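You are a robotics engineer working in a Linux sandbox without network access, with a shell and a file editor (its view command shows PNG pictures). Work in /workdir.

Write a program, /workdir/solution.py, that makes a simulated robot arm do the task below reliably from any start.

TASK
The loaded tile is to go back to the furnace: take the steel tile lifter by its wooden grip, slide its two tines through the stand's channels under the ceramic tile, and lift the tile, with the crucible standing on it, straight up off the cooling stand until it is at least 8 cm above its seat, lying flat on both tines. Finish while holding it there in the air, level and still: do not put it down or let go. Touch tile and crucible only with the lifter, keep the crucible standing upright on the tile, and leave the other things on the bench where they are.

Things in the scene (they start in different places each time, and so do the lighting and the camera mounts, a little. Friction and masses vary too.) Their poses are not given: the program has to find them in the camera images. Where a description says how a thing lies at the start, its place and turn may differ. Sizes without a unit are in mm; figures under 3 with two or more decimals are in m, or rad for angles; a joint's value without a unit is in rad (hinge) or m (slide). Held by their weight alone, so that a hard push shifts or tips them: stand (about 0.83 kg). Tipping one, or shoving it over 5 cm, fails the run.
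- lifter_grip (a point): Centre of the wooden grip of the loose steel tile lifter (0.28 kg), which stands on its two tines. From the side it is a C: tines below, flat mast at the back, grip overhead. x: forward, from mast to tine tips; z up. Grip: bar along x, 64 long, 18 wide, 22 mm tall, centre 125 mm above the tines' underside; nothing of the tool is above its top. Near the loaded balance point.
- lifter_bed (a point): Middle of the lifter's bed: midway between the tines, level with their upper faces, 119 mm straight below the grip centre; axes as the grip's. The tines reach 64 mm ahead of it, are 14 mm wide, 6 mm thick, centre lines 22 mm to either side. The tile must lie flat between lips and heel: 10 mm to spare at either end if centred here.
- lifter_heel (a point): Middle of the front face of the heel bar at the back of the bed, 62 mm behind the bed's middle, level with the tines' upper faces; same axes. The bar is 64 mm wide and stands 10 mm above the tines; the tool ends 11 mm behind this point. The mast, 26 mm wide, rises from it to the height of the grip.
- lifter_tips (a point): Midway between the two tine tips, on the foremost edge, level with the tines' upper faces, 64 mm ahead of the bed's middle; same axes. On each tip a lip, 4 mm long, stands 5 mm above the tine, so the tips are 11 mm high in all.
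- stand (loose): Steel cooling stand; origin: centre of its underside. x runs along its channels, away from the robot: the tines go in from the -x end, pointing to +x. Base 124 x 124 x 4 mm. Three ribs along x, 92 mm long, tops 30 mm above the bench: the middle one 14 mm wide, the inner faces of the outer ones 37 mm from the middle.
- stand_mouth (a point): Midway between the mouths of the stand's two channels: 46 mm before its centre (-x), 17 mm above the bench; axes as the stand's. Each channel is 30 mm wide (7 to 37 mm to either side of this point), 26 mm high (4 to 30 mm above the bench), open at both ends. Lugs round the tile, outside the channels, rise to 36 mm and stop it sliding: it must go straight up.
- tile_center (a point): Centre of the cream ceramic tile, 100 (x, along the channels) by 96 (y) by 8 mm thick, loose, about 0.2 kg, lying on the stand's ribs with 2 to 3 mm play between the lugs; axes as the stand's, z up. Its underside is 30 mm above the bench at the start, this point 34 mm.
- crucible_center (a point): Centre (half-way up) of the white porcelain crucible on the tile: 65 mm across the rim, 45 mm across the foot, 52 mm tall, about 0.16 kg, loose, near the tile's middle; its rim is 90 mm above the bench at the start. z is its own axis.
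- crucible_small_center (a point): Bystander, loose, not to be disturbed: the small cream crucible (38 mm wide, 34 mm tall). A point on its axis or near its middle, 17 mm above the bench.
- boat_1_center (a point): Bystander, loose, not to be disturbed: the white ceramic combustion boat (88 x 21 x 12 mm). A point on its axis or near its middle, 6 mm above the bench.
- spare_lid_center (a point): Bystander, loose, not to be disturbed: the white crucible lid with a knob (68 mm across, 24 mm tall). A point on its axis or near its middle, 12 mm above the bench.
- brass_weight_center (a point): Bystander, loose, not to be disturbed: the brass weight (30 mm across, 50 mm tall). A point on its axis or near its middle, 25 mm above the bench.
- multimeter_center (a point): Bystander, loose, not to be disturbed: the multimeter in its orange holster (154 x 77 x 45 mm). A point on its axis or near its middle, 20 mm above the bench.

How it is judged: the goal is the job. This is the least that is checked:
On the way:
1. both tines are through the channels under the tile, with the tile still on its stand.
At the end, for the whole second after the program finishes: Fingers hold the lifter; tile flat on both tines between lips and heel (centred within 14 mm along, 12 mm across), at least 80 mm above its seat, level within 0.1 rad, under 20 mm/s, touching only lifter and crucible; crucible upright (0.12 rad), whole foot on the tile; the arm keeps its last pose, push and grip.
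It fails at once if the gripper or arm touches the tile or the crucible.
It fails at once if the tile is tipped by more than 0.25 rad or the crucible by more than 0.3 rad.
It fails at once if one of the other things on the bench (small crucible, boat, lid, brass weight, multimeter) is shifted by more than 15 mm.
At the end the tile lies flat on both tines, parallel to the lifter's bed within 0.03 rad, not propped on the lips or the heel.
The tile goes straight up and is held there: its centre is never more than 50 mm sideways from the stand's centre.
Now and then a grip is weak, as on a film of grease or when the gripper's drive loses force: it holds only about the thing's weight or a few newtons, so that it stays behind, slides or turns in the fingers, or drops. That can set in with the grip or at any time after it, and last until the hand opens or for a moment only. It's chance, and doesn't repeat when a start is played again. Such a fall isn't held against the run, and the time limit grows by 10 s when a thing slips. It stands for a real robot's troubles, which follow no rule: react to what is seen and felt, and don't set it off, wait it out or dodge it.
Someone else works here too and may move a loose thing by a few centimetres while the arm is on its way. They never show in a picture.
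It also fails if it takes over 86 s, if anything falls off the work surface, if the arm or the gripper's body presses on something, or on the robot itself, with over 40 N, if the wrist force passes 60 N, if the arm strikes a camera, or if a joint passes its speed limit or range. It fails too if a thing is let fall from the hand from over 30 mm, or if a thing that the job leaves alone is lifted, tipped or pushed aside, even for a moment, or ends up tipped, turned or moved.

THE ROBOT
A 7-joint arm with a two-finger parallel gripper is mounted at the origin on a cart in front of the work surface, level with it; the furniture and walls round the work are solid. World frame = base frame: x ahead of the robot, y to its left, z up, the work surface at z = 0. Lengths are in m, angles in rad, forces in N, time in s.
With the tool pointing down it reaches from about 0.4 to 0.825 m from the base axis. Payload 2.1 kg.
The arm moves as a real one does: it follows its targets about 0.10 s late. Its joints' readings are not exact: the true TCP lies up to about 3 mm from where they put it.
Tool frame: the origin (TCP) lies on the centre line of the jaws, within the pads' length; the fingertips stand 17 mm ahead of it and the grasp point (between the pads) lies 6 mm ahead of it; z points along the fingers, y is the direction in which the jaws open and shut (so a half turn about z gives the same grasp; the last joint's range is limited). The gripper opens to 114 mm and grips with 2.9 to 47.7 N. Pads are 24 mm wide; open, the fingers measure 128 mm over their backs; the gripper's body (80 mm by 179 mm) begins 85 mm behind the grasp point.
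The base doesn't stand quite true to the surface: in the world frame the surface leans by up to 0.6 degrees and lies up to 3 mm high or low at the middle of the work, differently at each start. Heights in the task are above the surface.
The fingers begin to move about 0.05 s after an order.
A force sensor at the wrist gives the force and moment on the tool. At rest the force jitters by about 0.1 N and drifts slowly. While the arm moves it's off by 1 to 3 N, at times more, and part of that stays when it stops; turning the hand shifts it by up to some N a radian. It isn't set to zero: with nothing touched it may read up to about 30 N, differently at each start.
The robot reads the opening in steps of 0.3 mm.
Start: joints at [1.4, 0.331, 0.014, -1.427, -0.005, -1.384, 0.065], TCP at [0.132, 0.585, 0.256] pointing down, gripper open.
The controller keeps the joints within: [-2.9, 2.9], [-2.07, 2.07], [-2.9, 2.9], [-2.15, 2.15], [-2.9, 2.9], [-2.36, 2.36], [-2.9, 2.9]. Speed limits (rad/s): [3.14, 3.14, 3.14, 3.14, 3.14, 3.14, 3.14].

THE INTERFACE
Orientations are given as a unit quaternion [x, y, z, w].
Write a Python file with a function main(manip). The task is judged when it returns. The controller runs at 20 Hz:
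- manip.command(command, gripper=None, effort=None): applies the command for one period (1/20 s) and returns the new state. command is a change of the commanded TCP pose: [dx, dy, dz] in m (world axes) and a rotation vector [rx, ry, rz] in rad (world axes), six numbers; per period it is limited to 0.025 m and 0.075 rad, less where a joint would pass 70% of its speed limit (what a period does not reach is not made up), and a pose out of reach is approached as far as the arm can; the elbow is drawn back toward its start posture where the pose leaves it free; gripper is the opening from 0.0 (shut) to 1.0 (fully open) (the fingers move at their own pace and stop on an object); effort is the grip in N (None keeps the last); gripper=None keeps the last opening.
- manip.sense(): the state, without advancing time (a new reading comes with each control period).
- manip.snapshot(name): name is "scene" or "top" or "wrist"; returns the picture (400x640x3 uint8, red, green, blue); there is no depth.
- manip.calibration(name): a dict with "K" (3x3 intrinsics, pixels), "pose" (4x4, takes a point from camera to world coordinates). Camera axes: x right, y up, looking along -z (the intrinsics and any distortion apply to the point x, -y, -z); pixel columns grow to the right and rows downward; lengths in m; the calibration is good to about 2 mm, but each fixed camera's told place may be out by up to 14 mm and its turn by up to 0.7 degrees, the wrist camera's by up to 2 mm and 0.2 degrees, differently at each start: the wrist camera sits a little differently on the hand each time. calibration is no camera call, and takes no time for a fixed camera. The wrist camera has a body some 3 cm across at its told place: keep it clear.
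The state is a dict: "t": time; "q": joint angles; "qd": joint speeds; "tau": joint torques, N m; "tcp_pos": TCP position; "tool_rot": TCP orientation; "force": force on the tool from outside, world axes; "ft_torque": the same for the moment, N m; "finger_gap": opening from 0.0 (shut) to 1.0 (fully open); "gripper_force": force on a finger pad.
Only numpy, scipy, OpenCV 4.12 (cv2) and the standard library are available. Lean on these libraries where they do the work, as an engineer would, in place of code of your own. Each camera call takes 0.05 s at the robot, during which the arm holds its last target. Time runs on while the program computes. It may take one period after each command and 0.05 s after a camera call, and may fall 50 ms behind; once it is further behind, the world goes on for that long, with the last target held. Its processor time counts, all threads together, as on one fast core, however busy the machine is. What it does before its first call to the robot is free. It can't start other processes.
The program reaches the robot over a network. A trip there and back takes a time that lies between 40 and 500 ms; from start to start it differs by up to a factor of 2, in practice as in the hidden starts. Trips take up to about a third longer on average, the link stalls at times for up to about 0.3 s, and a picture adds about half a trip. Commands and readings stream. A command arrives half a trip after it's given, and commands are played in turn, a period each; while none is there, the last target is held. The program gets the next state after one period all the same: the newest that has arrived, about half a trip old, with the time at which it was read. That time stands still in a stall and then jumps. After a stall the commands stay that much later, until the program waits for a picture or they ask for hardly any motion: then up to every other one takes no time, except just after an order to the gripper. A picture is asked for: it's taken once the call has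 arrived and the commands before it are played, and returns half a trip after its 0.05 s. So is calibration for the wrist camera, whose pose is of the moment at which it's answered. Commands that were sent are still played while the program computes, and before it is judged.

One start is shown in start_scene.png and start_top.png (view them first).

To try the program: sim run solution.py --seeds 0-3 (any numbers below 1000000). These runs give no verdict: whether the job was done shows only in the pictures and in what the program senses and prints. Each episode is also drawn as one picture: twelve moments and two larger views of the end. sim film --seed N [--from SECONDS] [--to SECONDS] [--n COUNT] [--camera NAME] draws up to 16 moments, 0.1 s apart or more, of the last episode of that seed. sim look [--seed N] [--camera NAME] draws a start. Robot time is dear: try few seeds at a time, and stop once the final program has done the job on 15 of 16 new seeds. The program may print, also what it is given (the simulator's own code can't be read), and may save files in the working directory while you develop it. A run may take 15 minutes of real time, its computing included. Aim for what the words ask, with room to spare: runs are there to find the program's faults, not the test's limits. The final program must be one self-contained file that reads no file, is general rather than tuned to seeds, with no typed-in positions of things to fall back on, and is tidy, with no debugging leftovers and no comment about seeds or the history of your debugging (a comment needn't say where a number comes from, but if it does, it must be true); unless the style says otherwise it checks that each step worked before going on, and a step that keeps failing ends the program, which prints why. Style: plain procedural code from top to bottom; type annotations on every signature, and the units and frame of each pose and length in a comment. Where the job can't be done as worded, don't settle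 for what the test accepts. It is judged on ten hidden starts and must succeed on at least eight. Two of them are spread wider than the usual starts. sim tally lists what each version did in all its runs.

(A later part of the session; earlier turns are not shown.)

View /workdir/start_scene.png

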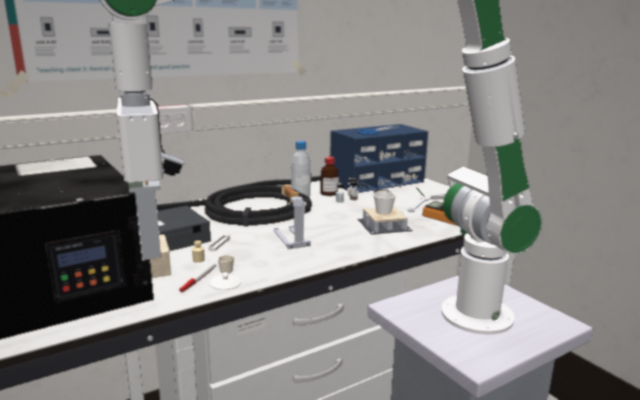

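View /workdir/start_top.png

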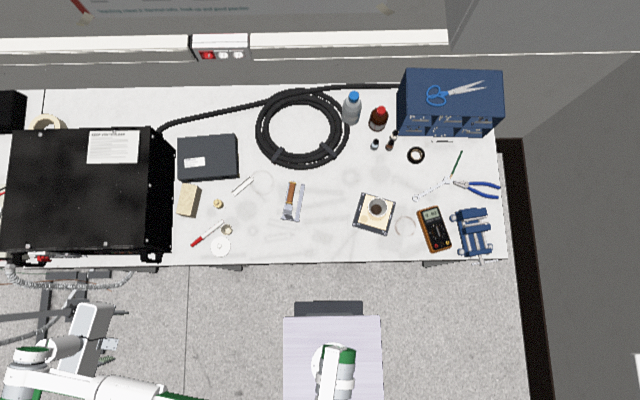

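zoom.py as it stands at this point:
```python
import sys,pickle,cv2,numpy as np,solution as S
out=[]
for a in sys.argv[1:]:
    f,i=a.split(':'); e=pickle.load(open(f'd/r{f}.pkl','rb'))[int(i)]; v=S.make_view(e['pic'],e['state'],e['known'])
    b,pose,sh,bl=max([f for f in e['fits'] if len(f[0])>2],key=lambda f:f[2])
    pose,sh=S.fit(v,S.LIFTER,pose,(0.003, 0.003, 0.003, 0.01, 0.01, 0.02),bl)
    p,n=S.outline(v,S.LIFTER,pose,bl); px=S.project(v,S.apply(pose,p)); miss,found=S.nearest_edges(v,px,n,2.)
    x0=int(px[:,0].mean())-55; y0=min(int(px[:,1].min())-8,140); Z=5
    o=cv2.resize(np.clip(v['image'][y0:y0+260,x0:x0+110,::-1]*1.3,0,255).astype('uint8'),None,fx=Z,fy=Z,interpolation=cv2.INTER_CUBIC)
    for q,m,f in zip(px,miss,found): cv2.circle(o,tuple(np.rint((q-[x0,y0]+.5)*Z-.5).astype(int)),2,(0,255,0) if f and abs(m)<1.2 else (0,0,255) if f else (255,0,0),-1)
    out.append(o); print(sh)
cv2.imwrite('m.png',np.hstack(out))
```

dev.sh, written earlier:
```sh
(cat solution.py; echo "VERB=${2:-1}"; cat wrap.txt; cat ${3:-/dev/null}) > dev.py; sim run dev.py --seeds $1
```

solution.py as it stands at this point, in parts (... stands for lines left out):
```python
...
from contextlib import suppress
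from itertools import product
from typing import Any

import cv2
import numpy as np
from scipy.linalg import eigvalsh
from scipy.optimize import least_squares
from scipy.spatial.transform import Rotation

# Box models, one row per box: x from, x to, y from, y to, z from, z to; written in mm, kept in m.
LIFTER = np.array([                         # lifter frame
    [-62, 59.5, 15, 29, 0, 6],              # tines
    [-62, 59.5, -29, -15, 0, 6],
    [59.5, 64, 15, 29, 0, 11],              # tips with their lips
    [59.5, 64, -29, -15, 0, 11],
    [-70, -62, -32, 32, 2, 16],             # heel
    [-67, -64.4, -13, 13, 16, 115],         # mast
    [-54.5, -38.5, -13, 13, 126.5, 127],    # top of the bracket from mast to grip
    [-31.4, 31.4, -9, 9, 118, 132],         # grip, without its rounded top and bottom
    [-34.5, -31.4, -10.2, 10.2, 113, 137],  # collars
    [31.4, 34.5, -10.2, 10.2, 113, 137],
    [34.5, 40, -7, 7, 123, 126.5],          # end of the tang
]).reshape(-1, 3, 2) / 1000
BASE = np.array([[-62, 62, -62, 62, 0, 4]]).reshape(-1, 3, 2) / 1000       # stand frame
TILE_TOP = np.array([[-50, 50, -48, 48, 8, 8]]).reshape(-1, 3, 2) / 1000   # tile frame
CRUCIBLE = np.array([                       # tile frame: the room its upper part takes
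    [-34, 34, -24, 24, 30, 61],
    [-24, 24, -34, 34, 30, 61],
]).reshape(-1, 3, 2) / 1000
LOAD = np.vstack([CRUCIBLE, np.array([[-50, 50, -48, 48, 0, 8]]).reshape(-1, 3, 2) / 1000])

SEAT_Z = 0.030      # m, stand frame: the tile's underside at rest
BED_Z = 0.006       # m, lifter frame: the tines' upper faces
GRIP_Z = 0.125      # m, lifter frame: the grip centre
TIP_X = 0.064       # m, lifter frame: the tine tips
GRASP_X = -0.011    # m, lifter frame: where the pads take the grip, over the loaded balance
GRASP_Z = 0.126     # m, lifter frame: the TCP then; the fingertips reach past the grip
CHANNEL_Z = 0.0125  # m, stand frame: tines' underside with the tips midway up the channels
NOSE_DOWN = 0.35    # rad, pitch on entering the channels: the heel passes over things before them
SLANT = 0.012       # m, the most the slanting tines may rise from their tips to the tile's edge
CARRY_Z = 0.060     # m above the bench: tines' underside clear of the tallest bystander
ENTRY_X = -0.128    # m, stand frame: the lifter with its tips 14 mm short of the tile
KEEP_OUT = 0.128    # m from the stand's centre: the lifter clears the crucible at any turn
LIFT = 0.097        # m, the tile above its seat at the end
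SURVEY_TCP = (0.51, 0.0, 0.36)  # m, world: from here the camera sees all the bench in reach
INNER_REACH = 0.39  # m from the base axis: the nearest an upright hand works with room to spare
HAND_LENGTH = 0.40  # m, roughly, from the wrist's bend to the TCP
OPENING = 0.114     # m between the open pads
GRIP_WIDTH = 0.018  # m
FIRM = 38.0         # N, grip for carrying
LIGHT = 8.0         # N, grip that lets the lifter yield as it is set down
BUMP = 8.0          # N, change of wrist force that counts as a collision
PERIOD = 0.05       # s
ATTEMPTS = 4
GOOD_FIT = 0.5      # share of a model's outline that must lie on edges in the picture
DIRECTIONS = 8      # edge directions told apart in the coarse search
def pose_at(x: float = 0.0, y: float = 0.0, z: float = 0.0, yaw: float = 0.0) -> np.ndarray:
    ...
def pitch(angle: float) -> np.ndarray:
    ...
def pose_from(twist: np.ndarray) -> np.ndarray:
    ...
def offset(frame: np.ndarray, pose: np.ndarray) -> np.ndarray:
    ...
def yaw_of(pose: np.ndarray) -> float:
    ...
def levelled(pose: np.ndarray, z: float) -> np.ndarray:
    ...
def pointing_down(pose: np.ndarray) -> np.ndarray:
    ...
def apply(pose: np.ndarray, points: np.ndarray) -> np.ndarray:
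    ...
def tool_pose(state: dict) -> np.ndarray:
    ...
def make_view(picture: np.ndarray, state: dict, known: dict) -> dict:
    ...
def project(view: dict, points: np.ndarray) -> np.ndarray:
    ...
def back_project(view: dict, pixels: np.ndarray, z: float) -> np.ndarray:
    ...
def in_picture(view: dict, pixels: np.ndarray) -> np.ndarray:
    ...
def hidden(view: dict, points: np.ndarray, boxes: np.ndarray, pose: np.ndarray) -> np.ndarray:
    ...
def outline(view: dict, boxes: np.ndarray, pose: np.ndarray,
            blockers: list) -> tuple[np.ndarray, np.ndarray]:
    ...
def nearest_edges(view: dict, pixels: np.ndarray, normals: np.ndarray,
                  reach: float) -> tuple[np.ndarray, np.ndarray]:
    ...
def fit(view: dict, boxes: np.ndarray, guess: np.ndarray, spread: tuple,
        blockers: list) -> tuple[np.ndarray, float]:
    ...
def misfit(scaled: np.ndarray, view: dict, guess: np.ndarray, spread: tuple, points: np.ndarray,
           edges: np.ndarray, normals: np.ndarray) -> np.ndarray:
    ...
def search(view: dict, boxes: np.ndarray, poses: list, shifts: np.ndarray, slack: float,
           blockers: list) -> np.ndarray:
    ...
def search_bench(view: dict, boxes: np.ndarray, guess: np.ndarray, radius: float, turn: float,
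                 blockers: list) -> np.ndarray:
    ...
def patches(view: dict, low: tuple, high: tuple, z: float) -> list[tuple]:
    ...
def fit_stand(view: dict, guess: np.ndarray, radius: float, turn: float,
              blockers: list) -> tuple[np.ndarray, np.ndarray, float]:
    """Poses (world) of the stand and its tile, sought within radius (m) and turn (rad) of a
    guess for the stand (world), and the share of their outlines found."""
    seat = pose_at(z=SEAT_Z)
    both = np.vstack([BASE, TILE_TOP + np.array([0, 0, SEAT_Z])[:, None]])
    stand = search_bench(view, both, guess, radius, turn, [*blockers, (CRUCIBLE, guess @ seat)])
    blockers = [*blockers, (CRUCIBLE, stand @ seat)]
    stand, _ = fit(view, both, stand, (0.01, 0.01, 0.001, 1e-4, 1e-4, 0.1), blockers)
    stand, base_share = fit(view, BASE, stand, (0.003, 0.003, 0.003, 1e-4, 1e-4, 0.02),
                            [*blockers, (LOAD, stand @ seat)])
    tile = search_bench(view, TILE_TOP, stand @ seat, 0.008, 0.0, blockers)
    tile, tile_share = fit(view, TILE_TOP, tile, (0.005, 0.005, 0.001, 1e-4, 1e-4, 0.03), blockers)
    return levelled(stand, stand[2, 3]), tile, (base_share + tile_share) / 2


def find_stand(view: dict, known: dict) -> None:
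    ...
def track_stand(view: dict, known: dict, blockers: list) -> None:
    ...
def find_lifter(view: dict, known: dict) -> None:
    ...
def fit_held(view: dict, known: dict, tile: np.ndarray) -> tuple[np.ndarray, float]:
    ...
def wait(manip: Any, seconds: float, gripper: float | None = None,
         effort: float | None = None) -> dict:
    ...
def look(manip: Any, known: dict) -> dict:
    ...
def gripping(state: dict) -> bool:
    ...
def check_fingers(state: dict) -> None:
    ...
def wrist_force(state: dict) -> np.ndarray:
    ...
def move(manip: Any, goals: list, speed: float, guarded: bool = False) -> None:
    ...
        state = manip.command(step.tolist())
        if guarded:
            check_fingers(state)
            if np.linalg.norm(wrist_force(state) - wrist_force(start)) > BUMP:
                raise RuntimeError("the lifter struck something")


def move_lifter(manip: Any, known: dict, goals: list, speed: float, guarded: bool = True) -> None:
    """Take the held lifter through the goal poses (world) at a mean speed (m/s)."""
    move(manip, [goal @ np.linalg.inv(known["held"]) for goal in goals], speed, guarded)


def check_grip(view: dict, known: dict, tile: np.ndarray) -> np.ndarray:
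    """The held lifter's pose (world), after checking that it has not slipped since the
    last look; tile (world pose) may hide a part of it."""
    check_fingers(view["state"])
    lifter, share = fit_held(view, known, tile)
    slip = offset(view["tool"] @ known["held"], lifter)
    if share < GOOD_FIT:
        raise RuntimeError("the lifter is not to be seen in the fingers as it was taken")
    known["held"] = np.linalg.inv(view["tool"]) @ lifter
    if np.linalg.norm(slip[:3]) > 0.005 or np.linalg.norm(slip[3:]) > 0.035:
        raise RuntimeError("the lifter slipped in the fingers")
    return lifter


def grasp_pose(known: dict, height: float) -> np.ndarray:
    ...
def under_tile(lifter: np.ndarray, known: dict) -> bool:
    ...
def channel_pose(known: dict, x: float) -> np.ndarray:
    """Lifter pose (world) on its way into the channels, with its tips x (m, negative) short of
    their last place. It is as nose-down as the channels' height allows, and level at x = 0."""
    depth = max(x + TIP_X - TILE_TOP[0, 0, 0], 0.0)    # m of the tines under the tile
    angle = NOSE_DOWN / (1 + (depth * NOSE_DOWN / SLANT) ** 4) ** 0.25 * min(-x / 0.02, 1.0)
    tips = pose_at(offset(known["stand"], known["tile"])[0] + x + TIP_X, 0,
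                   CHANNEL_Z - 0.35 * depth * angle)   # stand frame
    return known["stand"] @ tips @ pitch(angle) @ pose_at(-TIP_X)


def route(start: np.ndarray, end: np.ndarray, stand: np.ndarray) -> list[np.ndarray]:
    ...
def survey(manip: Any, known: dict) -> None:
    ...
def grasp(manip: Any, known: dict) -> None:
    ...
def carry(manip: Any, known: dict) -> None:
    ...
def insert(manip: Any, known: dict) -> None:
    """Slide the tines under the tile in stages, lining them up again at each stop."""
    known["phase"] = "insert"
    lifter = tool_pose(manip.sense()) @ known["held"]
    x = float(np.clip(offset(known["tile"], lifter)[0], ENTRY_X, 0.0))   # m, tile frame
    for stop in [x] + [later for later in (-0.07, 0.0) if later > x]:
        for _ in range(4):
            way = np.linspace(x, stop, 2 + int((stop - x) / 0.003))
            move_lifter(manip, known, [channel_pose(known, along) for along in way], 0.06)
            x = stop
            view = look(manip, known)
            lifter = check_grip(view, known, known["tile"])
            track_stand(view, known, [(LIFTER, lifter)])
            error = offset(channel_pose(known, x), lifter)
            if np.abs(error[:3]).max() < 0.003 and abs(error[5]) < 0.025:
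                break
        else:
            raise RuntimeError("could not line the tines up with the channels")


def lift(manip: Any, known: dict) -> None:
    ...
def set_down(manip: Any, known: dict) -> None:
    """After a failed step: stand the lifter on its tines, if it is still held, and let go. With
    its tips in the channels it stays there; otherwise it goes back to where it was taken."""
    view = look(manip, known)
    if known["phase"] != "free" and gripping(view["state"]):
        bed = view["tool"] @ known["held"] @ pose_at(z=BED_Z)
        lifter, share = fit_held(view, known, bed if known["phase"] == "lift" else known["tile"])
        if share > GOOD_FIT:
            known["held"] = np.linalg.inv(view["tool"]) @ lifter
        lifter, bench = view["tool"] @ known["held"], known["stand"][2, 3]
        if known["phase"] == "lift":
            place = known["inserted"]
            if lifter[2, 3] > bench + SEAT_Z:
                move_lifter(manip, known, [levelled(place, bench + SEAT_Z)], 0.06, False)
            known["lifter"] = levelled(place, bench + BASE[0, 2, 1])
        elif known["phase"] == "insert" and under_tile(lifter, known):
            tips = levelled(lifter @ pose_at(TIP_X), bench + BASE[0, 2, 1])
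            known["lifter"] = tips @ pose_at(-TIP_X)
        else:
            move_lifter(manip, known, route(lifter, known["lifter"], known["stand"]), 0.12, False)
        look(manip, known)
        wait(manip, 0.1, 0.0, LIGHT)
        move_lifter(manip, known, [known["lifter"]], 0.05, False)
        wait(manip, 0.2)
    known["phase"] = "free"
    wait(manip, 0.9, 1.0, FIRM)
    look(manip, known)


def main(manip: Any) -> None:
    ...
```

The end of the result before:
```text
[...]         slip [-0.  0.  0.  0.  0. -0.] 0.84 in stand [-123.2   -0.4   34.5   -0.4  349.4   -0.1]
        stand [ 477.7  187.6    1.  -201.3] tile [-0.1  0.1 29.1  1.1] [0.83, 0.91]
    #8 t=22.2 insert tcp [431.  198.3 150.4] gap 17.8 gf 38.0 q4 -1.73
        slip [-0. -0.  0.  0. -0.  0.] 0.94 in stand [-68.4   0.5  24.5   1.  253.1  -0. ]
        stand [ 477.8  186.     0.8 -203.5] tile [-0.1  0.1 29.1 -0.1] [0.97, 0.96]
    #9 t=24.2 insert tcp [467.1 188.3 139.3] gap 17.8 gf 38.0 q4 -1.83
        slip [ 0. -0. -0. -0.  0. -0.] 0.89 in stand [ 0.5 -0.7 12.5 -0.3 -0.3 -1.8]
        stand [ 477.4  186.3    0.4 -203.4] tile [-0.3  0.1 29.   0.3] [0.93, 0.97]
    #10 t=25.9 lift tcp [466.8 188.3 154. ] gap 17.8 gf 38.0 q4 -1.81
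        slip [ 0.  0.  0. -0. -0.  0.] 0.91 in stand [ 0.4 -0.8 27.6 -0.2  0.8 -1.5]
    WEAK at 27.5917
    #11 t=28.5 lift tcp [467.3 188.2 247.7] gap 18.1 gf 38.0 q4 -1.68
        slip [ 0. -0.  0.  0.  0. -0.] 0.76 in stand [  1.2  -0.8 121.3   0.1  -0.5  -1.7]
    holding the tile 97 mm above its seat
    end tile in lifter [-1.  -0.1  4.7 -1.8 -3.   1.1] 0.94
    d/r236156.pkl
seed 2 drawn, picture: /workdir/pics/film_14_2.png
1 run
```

```bash
cd /workdir; cat > touch.txt <<'E'
def lift(m,k):
    for sgn,n in ((-1,90),(1,190)):
        wait(m,.6); f0=m.sense()['force'][2]; R=[]
        for i in range(n):
            s=m.command([0,0,sgn*0.00015,0,0,0]); z=offset(k['stand'],tool_pose(s)@k['held'])[2]*1000; R.append((z,s['force'][2]-f0))
            if sgn<0 and R[-1][1]>3: break
        print('TOUCH',' '.join(f'{z:.1f}:{f:.1f}' for z,f in (R[-24::2] if sgn<0 else [r for r in R if r[0]>18][::4])))
E
sh dev.sh 3-4 0 touch.txt; python3 zoom.py 234254:5 234254:6 234254:7
```

View /workdir/m.png

```text
seed 3: ran (37.81 s, 1.4 s of it while the program computed)
  peaks (forces smoothed over 0.04 s; joint_speed as a share of its limit): {'wrist_N': 6.47, 'joint_speed': 0.3}; upsets: ['lifter was moved 25 mm at 4.9 s']
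  printed:
    TOUCH 10.3:0.3 9.7:-0.3 9.0:-0.1 8.5:0.5 8.1:0.3 7.7:0.4 7.3:0.1 7.0:0.2 6.7:0.1 6.6:1.0 6.5:1.1 6.4:2.3
    TOUCH 18.1:-8.4 18.7:-8.4 19.3:-8.7 19.9:-8.5 20.5:-8.6 21.1:-8.6 21.7:-8.3 22.2:-8.4 22.9:-8.4 23.5:-8.4 24.1:-8.4 24.6:-8.6 25.3:-9.0 25.5:-10.1 26.1:-10.3 26.5:-11.8 26.9:-12.6 28.0:-12.2 28.9:-12.4 29.5:-11.9 30.1:-12.0 30.7:-12.2 31.3:-11.9 31.9:-12.4
    end tile in lifter [-1.9 -0.4 28.8  0.  -0.  -1. ] 0.97
    d/r236788.pkl
seed 4: ran (36.63 s, 1.75 s of it while the program computed)
  peaks (forces smoothed over 0.04 s; joint_speed as a share of its limit): {'wrist_N': 6.25, 'joint_speed': 0.21}
  printed:
    TOUCH 8.8:-0.3 8.5:-0.0 8.2:0.1 7.9:-0.1 7.6:0.2 7.3:-0.0 7.0:-0.1 6.8:-0.1 6.4:-0.2 6.2:0.4 6.1:1.1 6.1:1.7
    TOUCH 18.1:-9.2 18.7:-9.0 19.4:-8.8 19.9:-9.0 20.5:-8.9 21.1:-8.9 21.6:-8.6 22.3:-8.9 22.9:-8.8 23.5:-9.2 24.1:-8.9 24.7:-9.1 25.3:-8.7 25.5:-10.3 26.0:-11.3 26.2:-11.9 27.5:-12.2 28.3:-12.1 28.5:-12.2 29.4:-12.2 29.5:-12.4 30.4:-12.1 30.9:-12.4
    end tile in lifter [-0.1  0.9 29.2 -0.  -0.  -2.7] 0.95
    d/r236776.pkl
seed 3 drawn, picture: /workdir/pics/film_16_3.png
seed 4 drawn, picture: /workdir/pics/film_16_4.png
2 run
0.9206161904143294
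0.8504410767355478
0.833709389728047
```

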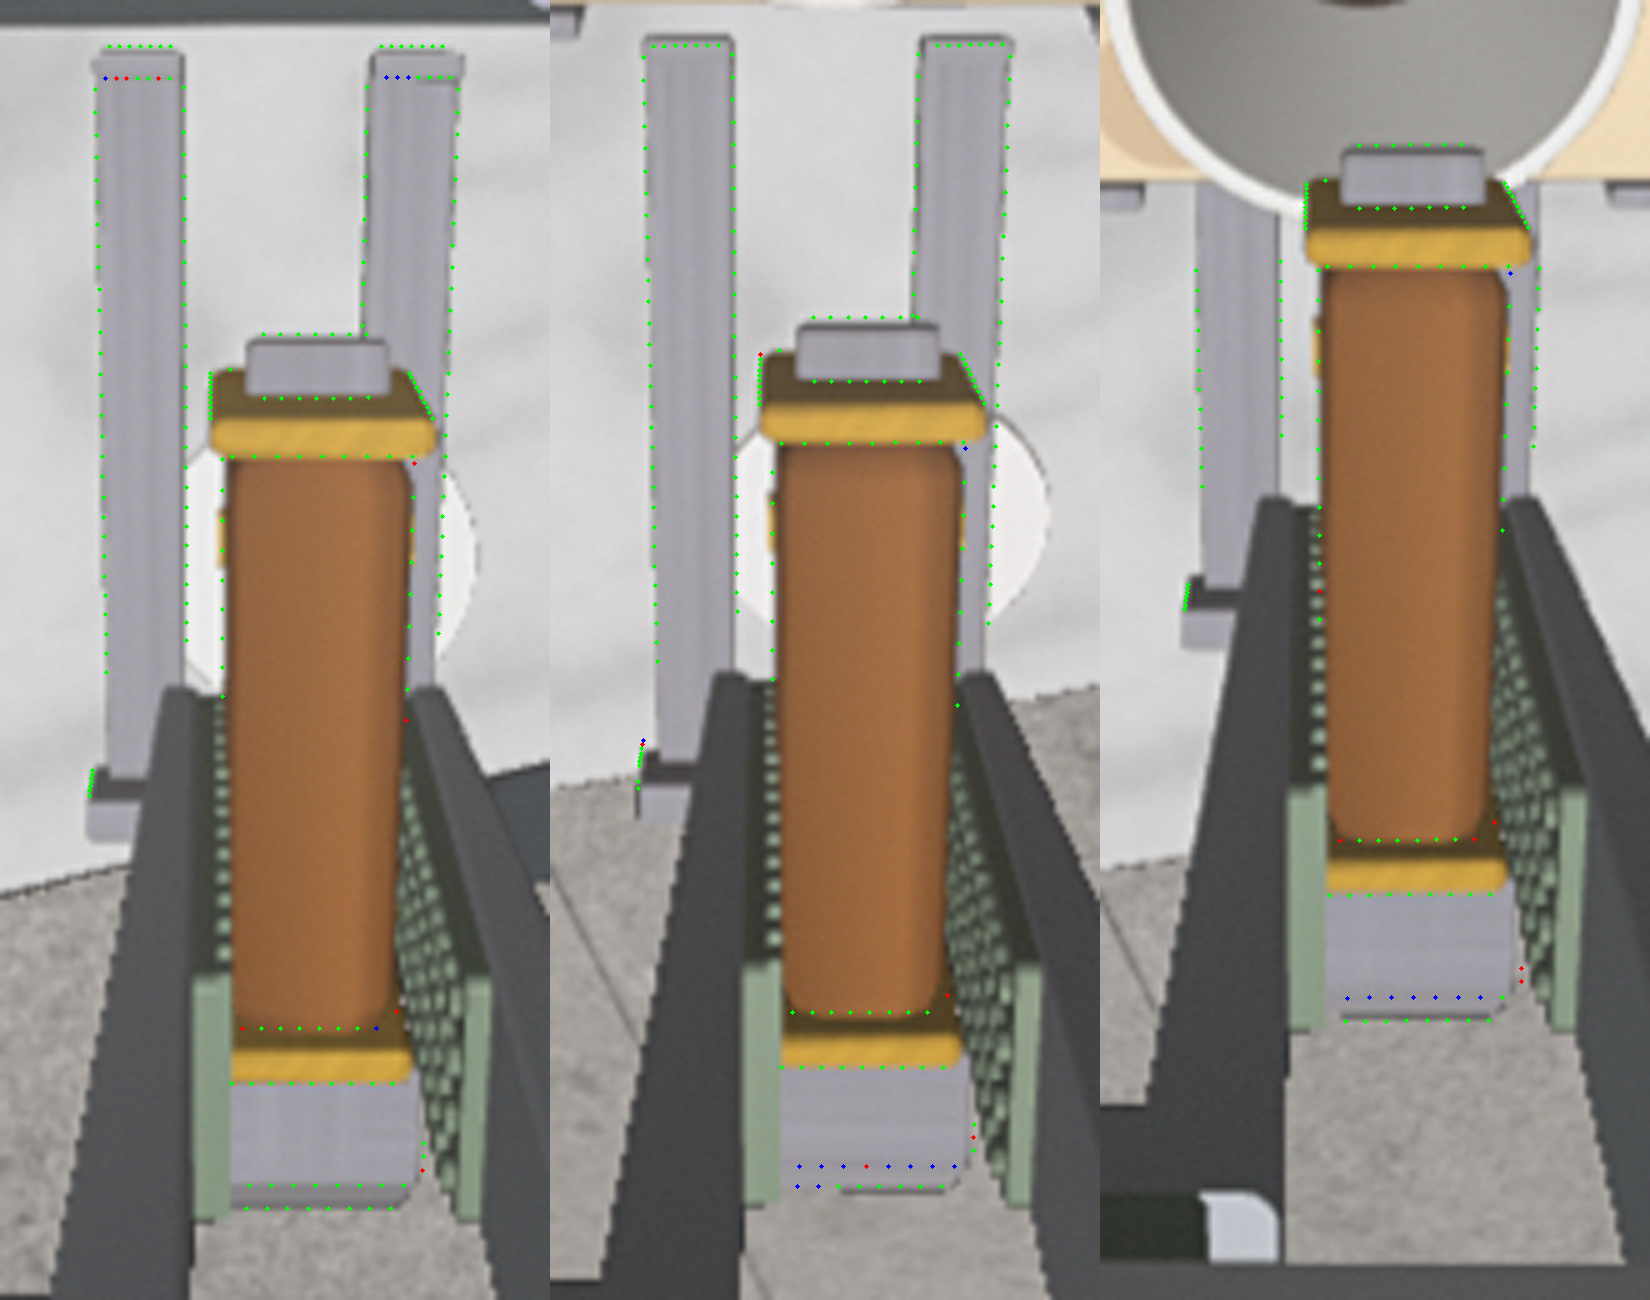

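```bash
cd /workdir; cat > ed.py <<'E'
s=open('solution.py').read()
def R(a,b):
    global s
    assert s.count(a)==1,a
    s=s.replace(a,b)
def F(a,b,t):
    global s
    i=s.index(a); j=s.index(b,i); s=s[:i]+t+s[j:]
F('# Box models','SEAT_Z = ','''# Box models of what shows clearly in any light, a little undersize where edges are rounded.
# One row per box: x from, x to, y from, y to, z from, z to; written in mm, kept in m.
LIFTER = np.array([                         # lifter frame
    [-62, 64, 15, 29, 0, 6],                # tines
    [-62, 64, -29, -15, 0, 6],
    [-70, -62, -32, 32, 2, 16],             # heel
    [-67, -64.4, -13, 13, 16, 115],         # mast
    [-31.4, 31.4, -9, 9, 118, 132],         # grip
    [-34.5, -31.4, -10.2, 10.2, 113, 137],  # collars
    [31.4, 34.5, -10.2, 10.2, 113, 137],
    [34.5, 40, -7, 7, 123, 126.5],          # end of the tang
]).reshape(-1, 3, 2) / 1000
BASE = np.array([[-61.6, 61.6, -61.6, 61.6, 0, 4]]).reshape(-1, 3, 2) / 1000      # stand frame
TILE_TOP = np.array([[-49.6, 49.6, -47.6, 47.6, 8, 8]]).reshape(-1, 3, 2) / 1000  # tile frame
LOAD = np.array([                           # tile frame: what hides other things
    [-50, 50, -48, 48, 0, 8],               # tile
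    [-34, 34, -24, 24, 30, 61],             # upper part of the crucible
    [-24, 24, -34, 34, 30, 61],
]).reshape(-1, 3, 2) / 1000
CRUCIBLE = LOAD[1:]

BASE_Z = 0.004      # m, stand frame: the top of its base plate
TILE_X = -0.050     # m, tile frame: the tile's near edge
''')
s=s.replace('BASE[0, 2, 1]','BASE_Z').replace('TILE_TOP[0, 0, 0]','TILE_X')
R('CHANNEL_Z = 0.0125 ','CHANNEL_Z = 0.012  ')
R('0.35 * depth * angle','0.3 * depth * angle')
F('    tile = search_bench(view, TILE_TOP','    return levelled(stand','''    spread = (0.005, 0.005, 0.001, 1e-4, 1e-4, 0.03)
    tile, tile_share = fit(view, TILE_TOP, stand @ seat, spread, blockers)
    if tile_share < GOOD_FIT:    # it may have come down on the lugs
        tile = search_bench(view, TILE_TOP, stand @ seat, 0.012, 0.06, blockers)
        tile, tile_share = fit(view, TILE_TOP, tile, spread, blockers)
''')
F('def move_lifter','def check_grip','''def move_lifter(manip: Any, known: dict, goals: list, speed: float, guarded: bool = True) -> None:
    """Take the held lifter through the goal poses (world) at a mean speed (m/s), with its tips
    going straight from each to the next."""
    tips = [pose @ pose_at(TIP_X) for pose in [tool_pose(manip.sense()) @ known["held"], *goals]]
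    to_tool = np.linalg.inv(known["held"] @ pose_at(TIP_X))   # the tool, seen from the tips
    way = [a @ pose_from(part * offset(a, b)) @ to_tool
           for a, b in zip(tips, tips[1:]) for part in (0.25, 0.5, 0.75, 1.0)]
    move(manip, way, speed, guarded)


''')
R('''    lifter = tool_pose(manip.sense()) @ known["held"]
    x = float(np.clip(offset(known["tile"], lifter)[0], ENTRY_X, 0.0))   # m, tile frame
''','''    lifter = tool_pose(manip.sense()) @ known["held"]
    x = float(np.clip(offset(known["tile"], lifter)[0], ENTRY_X, 0.0))   # m, tile frame
    clear = []
    if under_tile(lifter, known):    # taken up from the stand's base: off it first
        clear = [levelled(lifter, known["stand"][2, 3] + CHANNEL_Z)]
''')
R('''            way = np.linspace(x, stop, 2 + int((stop - x) / 0.003))
            move_lifter(manip, known, [channel_pose(known, along) for along in way], 0.06)
            x = stop
''','''            way = [channel_pose(known, along)
                   for along in np.linspace(x, stop, 2 + int((stop - x) / 0.003))]
            move_lifter(manip, known, clear + way, 0.06)
            x, clear = stop, []
''')
open('solution.py','w').write(s)
E
python3 ed.py; OMP_NUM_THREADS=1 python3 replay.py 225509 228095 231244 232184 234254 235735| cut -c1-130
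```

```text
225509
0 lifter [558.6  -1.4   5.8   3.   13.  596. ] 0.87
1 lifter [560.3  -3.6   4.9   3.4  -1.  595.5] 0.92
2 lifter [560.5  -3.5   5.    5.   -2.9 597.1] 0.94
3 grasp [ 0.2 -0.7  0.3  0.9 -1.2  3.4] 0.9
4 carry [  49.2   -0.3   -3.     0.  -415.4    0.5] 0.24  | 0.0 0.000 0.07 | 0.0 0.000 0.08 | 0.0 0.000 0.13
5 carry [ 0.  0.  0. -0.  0.  0.] 0.08  | 0.0 0.000 0.07 | 56.8 0.484 0.26 | 0.0 0.000 0.14
6 lifter [576.2   4.1   6.7  -3.6  15.5 710.4] 0.65
7 lifter [575.5   7.8   9.5  14.3  -9.  711. ] 0.82
8 lifter [576.3   3.5   5.8   3.5  -2.7 711.8] 0.91
9 lifter [576.3   3.8   5.3   5.1  -4.3 712.9] 0.94
10 lifter [576.2   3.4   5.1   4.6  -2.6 712.6] 0.94
11 grasp [ 0.2 -0.3 -0.   2.1 -2.2  6.8] 0.88
12 carry [ 0.  0.  0. -0.  0.  0.] 0.89  | 5.9 0.002 0.89 | 7.8 0.062 0.89 | 24.9 0.202 0.89
13 carry [ 0. -0.  0. -0.  0. -0.] 0.78  | 5.7 0.001 0.82 | 7.6 0.060 0.82 | 24.7 0.200 0.78
14 insert [ 0.  0. -0.  0. -0.  0.] 0.78  | 6.3 0.007 0.85 | 6.4 0.053 0.85 | 23.6 0.193 0.85
15 insert [-0. -0.  0. -0. -0.  0.] 0.8  | 5.8 0.001 0.81 | 7.6 0.060 0.81 | 24.6 0.200 0.81
16 insert [ 0. -0. -0. -0.  0.  0.] 0.75  | 6.0 0.001 0.75 | 7.5 0.060 0.75 | 24.6 0.200 0.77
17 lift [ 0. -0.  0. -0.  0. -0.] 0.74  | 6.0 0.002 0.72 | 7.3 0.059 0.72 | 24.5 0.199 0.75
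18 lift [ 0. -0. -0. -0.  0. -0.] 0.75  | 5.4 0.007 0.72 | 8.6 0.067 0.72 | 25.7 0.208 0.77
228095
0 lifter [ 460.5 -186.9   -0.9    2.    -2.9   96. ] 0.94
1 lifter [ 433.3 -179.8   -2.     2.     0.    96.4] 0.94
2 lifter [ 434.3 -180.7   -1.6   -2.    -2.    96.1] 0.88
3 lifter [ 433.1 -180.    -2.7    0.8   -3.1   95.6] 0.94
4 lifter [ 433.5 -180.1   -2.1    0.3   -1.5   96. ] 0.94
5 lifter [ 433.  -179.8   -2.7    0.8   -2.5   96.5] 0.93
6 grasp [ 0.1 -0.3  0.  -0.2  0.6 -0.5] 0.91
7 carry [  3.   -0.4  -3.6  -2.5 -14.4   0.6] 0.88  | 12.3 0.022 0.85 | 11.0 0.074 0.88 | 28.3 0.213 0.91
8 carry [ 0. -0.  0. -0.  0. -0.] 0.86  | 5.8 0.006 0.86 | 8.3 0.066 0.86 | 25.3 0.206 0.86
9 insert [ 0. -0.  0.  0. -0. -0.] 0.89  | 6.7 0.002 0.90 | 6.9 0.058 0.90 | 24.1 0.198 0.90
10 insert [ 0.  0. -0. -0.  0.  0.] 0.89  | 6.7 0.002 0.89 | 6.9 0.058 0.89 | 24.1 0.198 0.89
11 insert [ 0.  0.  0. -0. -0.  0.] 0.82  | 6.0 0.002 0.83 | 0.0 0.000 0.73 | 23.3 0.191 0.88
12 insert [ 0. -0.  0.  0. -0.  0.] 0.84  | 6.1 0.000 0.83 | 7.5 0.060 0.83 | 24.5 0.199 0.84
13 lift [-0.  0.  0. -0.  0. -0.] 0.86  | 6.2 0.001 0.86 | 7.5 0.060 0.86 | 24.6 0.200 0.86
14 lift [ 0. -0.  0. -0. -0. -0.] 0.83  | 6.2 0.001 0.83 | 7.5 0.060 0.83 | 24.6 0.200 0.83
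15 lift [-0.  0.  0.  0.  0.  0.] 0.83  | 6.1 0.001 0.83 | 7.5 0.060 0.83 | 24.6 0.200 0.83
16 lift [ 0. -0.  0.  0.  0.  0.] 0.85  | 6.2 0.001 0.86 | 7.5 0.061 0.86 | 24.6 0.201 0.86
17 lifter [ 476.3   57.6    2.8    2.5   -1.9 -227.4] 0.86
18 lifter [ 476.9   57.1    3.9    1.8   -2.4 -227. ] 0.84
19 lifter [ 476.3   57.1    3.     1.9   -1.1 -228.3] 0.85
20 lifter [ 476.2   57.9    3.     2.6   -0.1 -228.2] 0.84
21 lifter [ 476.8   57.8    3.5    1.8   -3.9 -226.5] 0.86
22 grasp [-0.3 -0.3 -0.4  1.   1.8  7.6] 0.87
23 insert [ -0.6  -0.3 -10.8  -0.3  12.4   0. ] 0.84  | 15.2 0.010 0.85 | 13.4 0.070 0.83 | 27.6 0.186 0.81
24 insert [ 0.  0.  0.  0. -0. -0.] 0.86  | 5.3 0.023 0.85 | 8.6 0.066 0.84 | 25.5 0.206 0.84
25 insert [ 0.  0.  0. -0. -0.  0.] 0.86  | 5.4 0.023 0.86 | 10.9 0.081 0.85 | 27.6 0.221 0.85
26 lifter [ 478.9   58.1    2.3    3.7   -7.7 -223.8] 0.77
27 lifter [ 479.3   57.4    4.1    2.9   -2.4 -222.3] 0.82
28 lifter [ 478.8   57.7    3.     2.9   -0.9 -222.2] 0.85
29 lifter [ 479.1   57.9    2.9    1.8   -3.1 -221.9] 0.84
30 grasp [-0.3 -1.1 -0.1 -0.5  1.3  9.3] 0.9
31 insert [-0.  0.  0.  0.  0.  0.] 0.89  | 5.9 0.002 0.90 | 7.6 0.060 0.90 | 24.6 0.200 0.90
32 lift [ 0.  0.  0. -0.  0. -0.] 0.88  | 5.9 0.002 0.88 | 7.6 0.060 0.88 | 24.6 0.200 0.88
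33 lift [ 0.  0.  0. -0.  0.  0.] 0.86  | 5.4 0.009 0.86 | 9.0 0.068 0.86 | 25.8 0.208 0.86
231244
0 lifter [ 587.7 -213.4    0.     5.2    7.9 -441.5] 0.87
1 lifter [ 588.7 -211.7    4.1   -3.1    1.5 -433.1] 0.88
2 lifter [ 587.1 -211.5    2.1   -2.6    5.8 -436.3] 0.91
3 grasp [ 0.3 -0.8  0.6 -0.2 -0.7  1.7] 0.95
4 carry [ 0.  0. -0. -0. -0.  0.] 0.92  | 5.9 0.001 0.94 | 7.6 0.060 0.94 | 24.7 0.200 0.94
5 carry [ 0.  0.  0.  0. -0. -0.] 0.92  | 5.9 0.001 0.93 | 7.7 0.060 0.93 | 24.7 0.200 0.93
6 insert [-0.  0.  0. -0. -0.  0.] 0.92  | 5.7 0.005 0.86 | 7.0 0.055 0.86 | 24.6 0.199 0.94
7 insert [-0.  0.  0.  0.  0.  0.] 0.9  | 6.8 0.014 0.92 | 7.0 0.055 0.92 | 24.0 0.195 0.92
8 insert [ 0. -0.  0. -0.  0. -0.] 0.81  | 5.7 0.001 0.85 | 7.6 0.060 0.85 | 24.7 0.200 0.85
9 lift [0. 0. 0. 0. 0. 0.] 0.85  | 5.7 0.000 0.84 | 7.6 0.060 0.84 | 24.6 0.200 0.84
10 lift [ 0.  0.  0. -0. -0. -0.] 0.86  | 4.8 0.004 0.85 | 8.3 0.067 0.86 | 25.3 0.204 0.85
232184
0 lifter [ 438.6  215.5    2.3    5.4    4.6 -103.7] 0.9
1 lifter [ 440.7  217.2    3.5    9.     3.5 -100.3] 0.88
2 lifter [ 441.   217.1    3.7    9.     1.8 -101.5] 0.92
3 grasp [-0.2 -1.3 -0.2 -2.2  0.2  1.6] 0.92
4 carry [-0.  0.  0. -0.  0.  0.] 0.91  | 6.1 0.001 0.90 | 7.5 0.060 0.90 | 24.6 0.200 0.90
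5 carry [ 0. -0.  0. -0. -0. -0.] 0.9  | 5.4 0.017 0.89 | 10.2 0.077 0.89 | 27.0 0.217 0.89
6 insert [-0.  0.  0. -0. -0.  0.] 0.9  | 6.1 0.001 0.91 | 7.5 0.060 0.91 | 24.6 0.200 0.91
7 insert [ 0. -0. -0.  0.  0.  0.] 0.86  | 5.6 0.002 0.85 | 8.0 0.062 0.85 | 25.0 0.202 0.85
8 insert [ 0.  0.  0. -0.  0. -0.] 0.73  | 5.7 0.003 0.72 | 8.1 0.063 0.72 | 25.1 0.203 0.72
9 lift [ 0.  0.  0. -0.  0.  0.] 0.73  | 5.5 0.007 0.75 | 8.7 0.067 0.75 | 25.7 0.207 0.75
10 lift [ 0. -0.  0.  0. -0. -0.] 0.79  | 6.4 0.008 0.70 | 6.6 0.054 0.67 | 23.8 0.194 0.67
234254
0 lifter [ 502.5 -107.5    3.2   -0.9    1.1    6. ] 0.88
1 lifter [ 500.6 -108.1    2.    -4.7    5.8    4.8] 0.92
2 lifter [ 500.8 -108.1    1.6   -5.     3.4    6.6] 0.95
3 grasp [ 0.4 -0.1  0.4  1.2 -2.9  1.5] 0.93
4 carry [0. 0. 0. 0. 0. 0.] 0.93  | 5.7 0.000 0.93 | 7.7 0.060 0.93 | 24.7 0.200 0.93
5 carry [-0.  0.  0.  0. -0. -0.] 0.93  | 5.6 0.000 0.93 | 7.7 0.060 0.93 | 24.7 0.200 0.93
6 insert [ 0.  0.  0.  0. -0.  0.] 0.92  | 5.6 0.001 0.93 | 7.6 0.060 0.93 | 24.6 0.200 0.93
7 insert [ 0.  0.  0. -0. -0. -0.] 0.89  | 5.8 0.004 0.90 | 7.1 0.056 0.90 | 24.1 0.196 0.90
8 insert [ 0. -0.  0. -0.  0. -0.] 0.82  | 6.0 0.001 0.85 | 7.6 0.061 0.85 | 24.7 0.201 0.85
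9 lift [-0. -0. -0.  0.  0.  0.] 0.81  | 5.5 0.003 0.85 | 8.3 0.063 0.85 | 25.2 0.203 0.85
10 lift [ 0.  0.  0. -0.  0. -0.] 0.81  | 5.3 0.002 0.86 | 7.8 0.058 0.86 | 24.7 0.198 0.86
235735
0 lifter [ 538.    72.9    4.3   -1.6    5.  -148.5] 0.93
1 lifter [ 537.7   72.4    1.8   -2.5   10.3 -148.7] 0.88
2 lifter [ 538.    72.9    1.7   -2.5    7.1 -148.1] 0.93
3 grasp [ 0.2  0.5  0.2 -0.  -0.8  3.5] 0.95
4 carry [-0. -0.  0.  0.  0. -0.] 0.94  | 5.8 0.001 0.94 | 7.8 0.061 0.94 | 24.8 0.201 0.94
5 carry [ 0.  0.  0.  0. -0.  0.] 0.95  | 6.1 0.003 0.95 | 7.2 0.057 0.95 | 24.3 0.197 0.95
6 insert [  27.7    0.3    4.6    1.8 -217.3   -0.6] 0.83  | 27.7 0.217 0.83 | 35.5 0.277 0.84 | 51.7 0.417 0.92
7 insert [ 0.  0.  0.  0.  0. -0.] 0.84  | 6.1 0.001 0.84 | 7.6 0.061 0.84 | 24.7 0.201 0.84
8 insert [ 0.  0. -0.  0.  0. -0.] 0.86  | 6.1 0.003 0.86 | 7.7 0.063 0.86 | 24.8 0.203 0.86
9 lifter [ 495.3 -102.8    5.7    6.5  -30.1  338.8] 0.96
10 lifter [ 496.7 -102.5   10.7   -1.1   -6.4  338.3] 0.66
11 lifter [ 494.7 -103.4    4.8    4.3  -30.4  337.8] 0.9
12 lifter [ 494.9 -103.2    4.7    5.9  -34.7  337.8] 0.92
13 grasp [ 0.3  0.7  0.3 -1.5  1.5  2.7] 0.95
14 insert [ 14.    0.    1.2   0.2 -99.8   0.4] 0.93  | 14.8 0.100 0.93 | 21.1 0.158 0.85 | 38.6 0.301 0.93
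15 insert [ 0.  0.  0. -0.  0.  0.] 0.92  | 6.2 0.001 0.92 | 7.4 0.059 0.92 | 24.5 0.199 0.92
16 insert [ 0.  0.  0. -0.  0.  0.] 0.92  | 6.2 0.001 0.90 | 7.3 0.059 0.90 | 24.5 0.199 0.90
17 lifter [514.1 -95.1   6.2   8.4 -41.7 336. ] 0.93
18 lifter [510.8 -96.7   5.    2.2 -16.3 334.9] 0.8
19 lifter [513.8 -95.3   5.8   6.1 -40.4 336.5] 0.89
20 lifter [514.1 -95.2   5.8   6.5 -42.6 337. ] 0.88
21 grasp [-0.   0.5 -0.1 -1.7  1.4  0.2] 0.81
22 insert [-0.  0.  0. -0. -0. -0.] 0.9  | 6.1 0.003 0.88 | 7.9 0.063 0.88 | 25.0 0.203 0.88
23 insert [-0.  0.  0.  0. -0. -0.] 0.91  | 6.1 0.003 0.88 | 7.9 0.063 0.88 | 25.0 0.203 0.88
24 insert [ 0.  0.  0.  0. -0.  0.] 0.86  | 6.0 0.002 0.85 | 7.8 0.062 0.85 | 24.9 0.202 0.85
25 lift [0. 0. 0. 0. 0. 0.] 0.84  | 6.2 0.000 0.85 | 7.5 0.060 0.85 | 24.6 0.200 0.85
26 lift [ 0.  0.  0. -0.  0.  0.] 0.8  | 5.6 0.007 0.80 | 8.6 0.066 0.80 | 25.8 0.206 0.79
```

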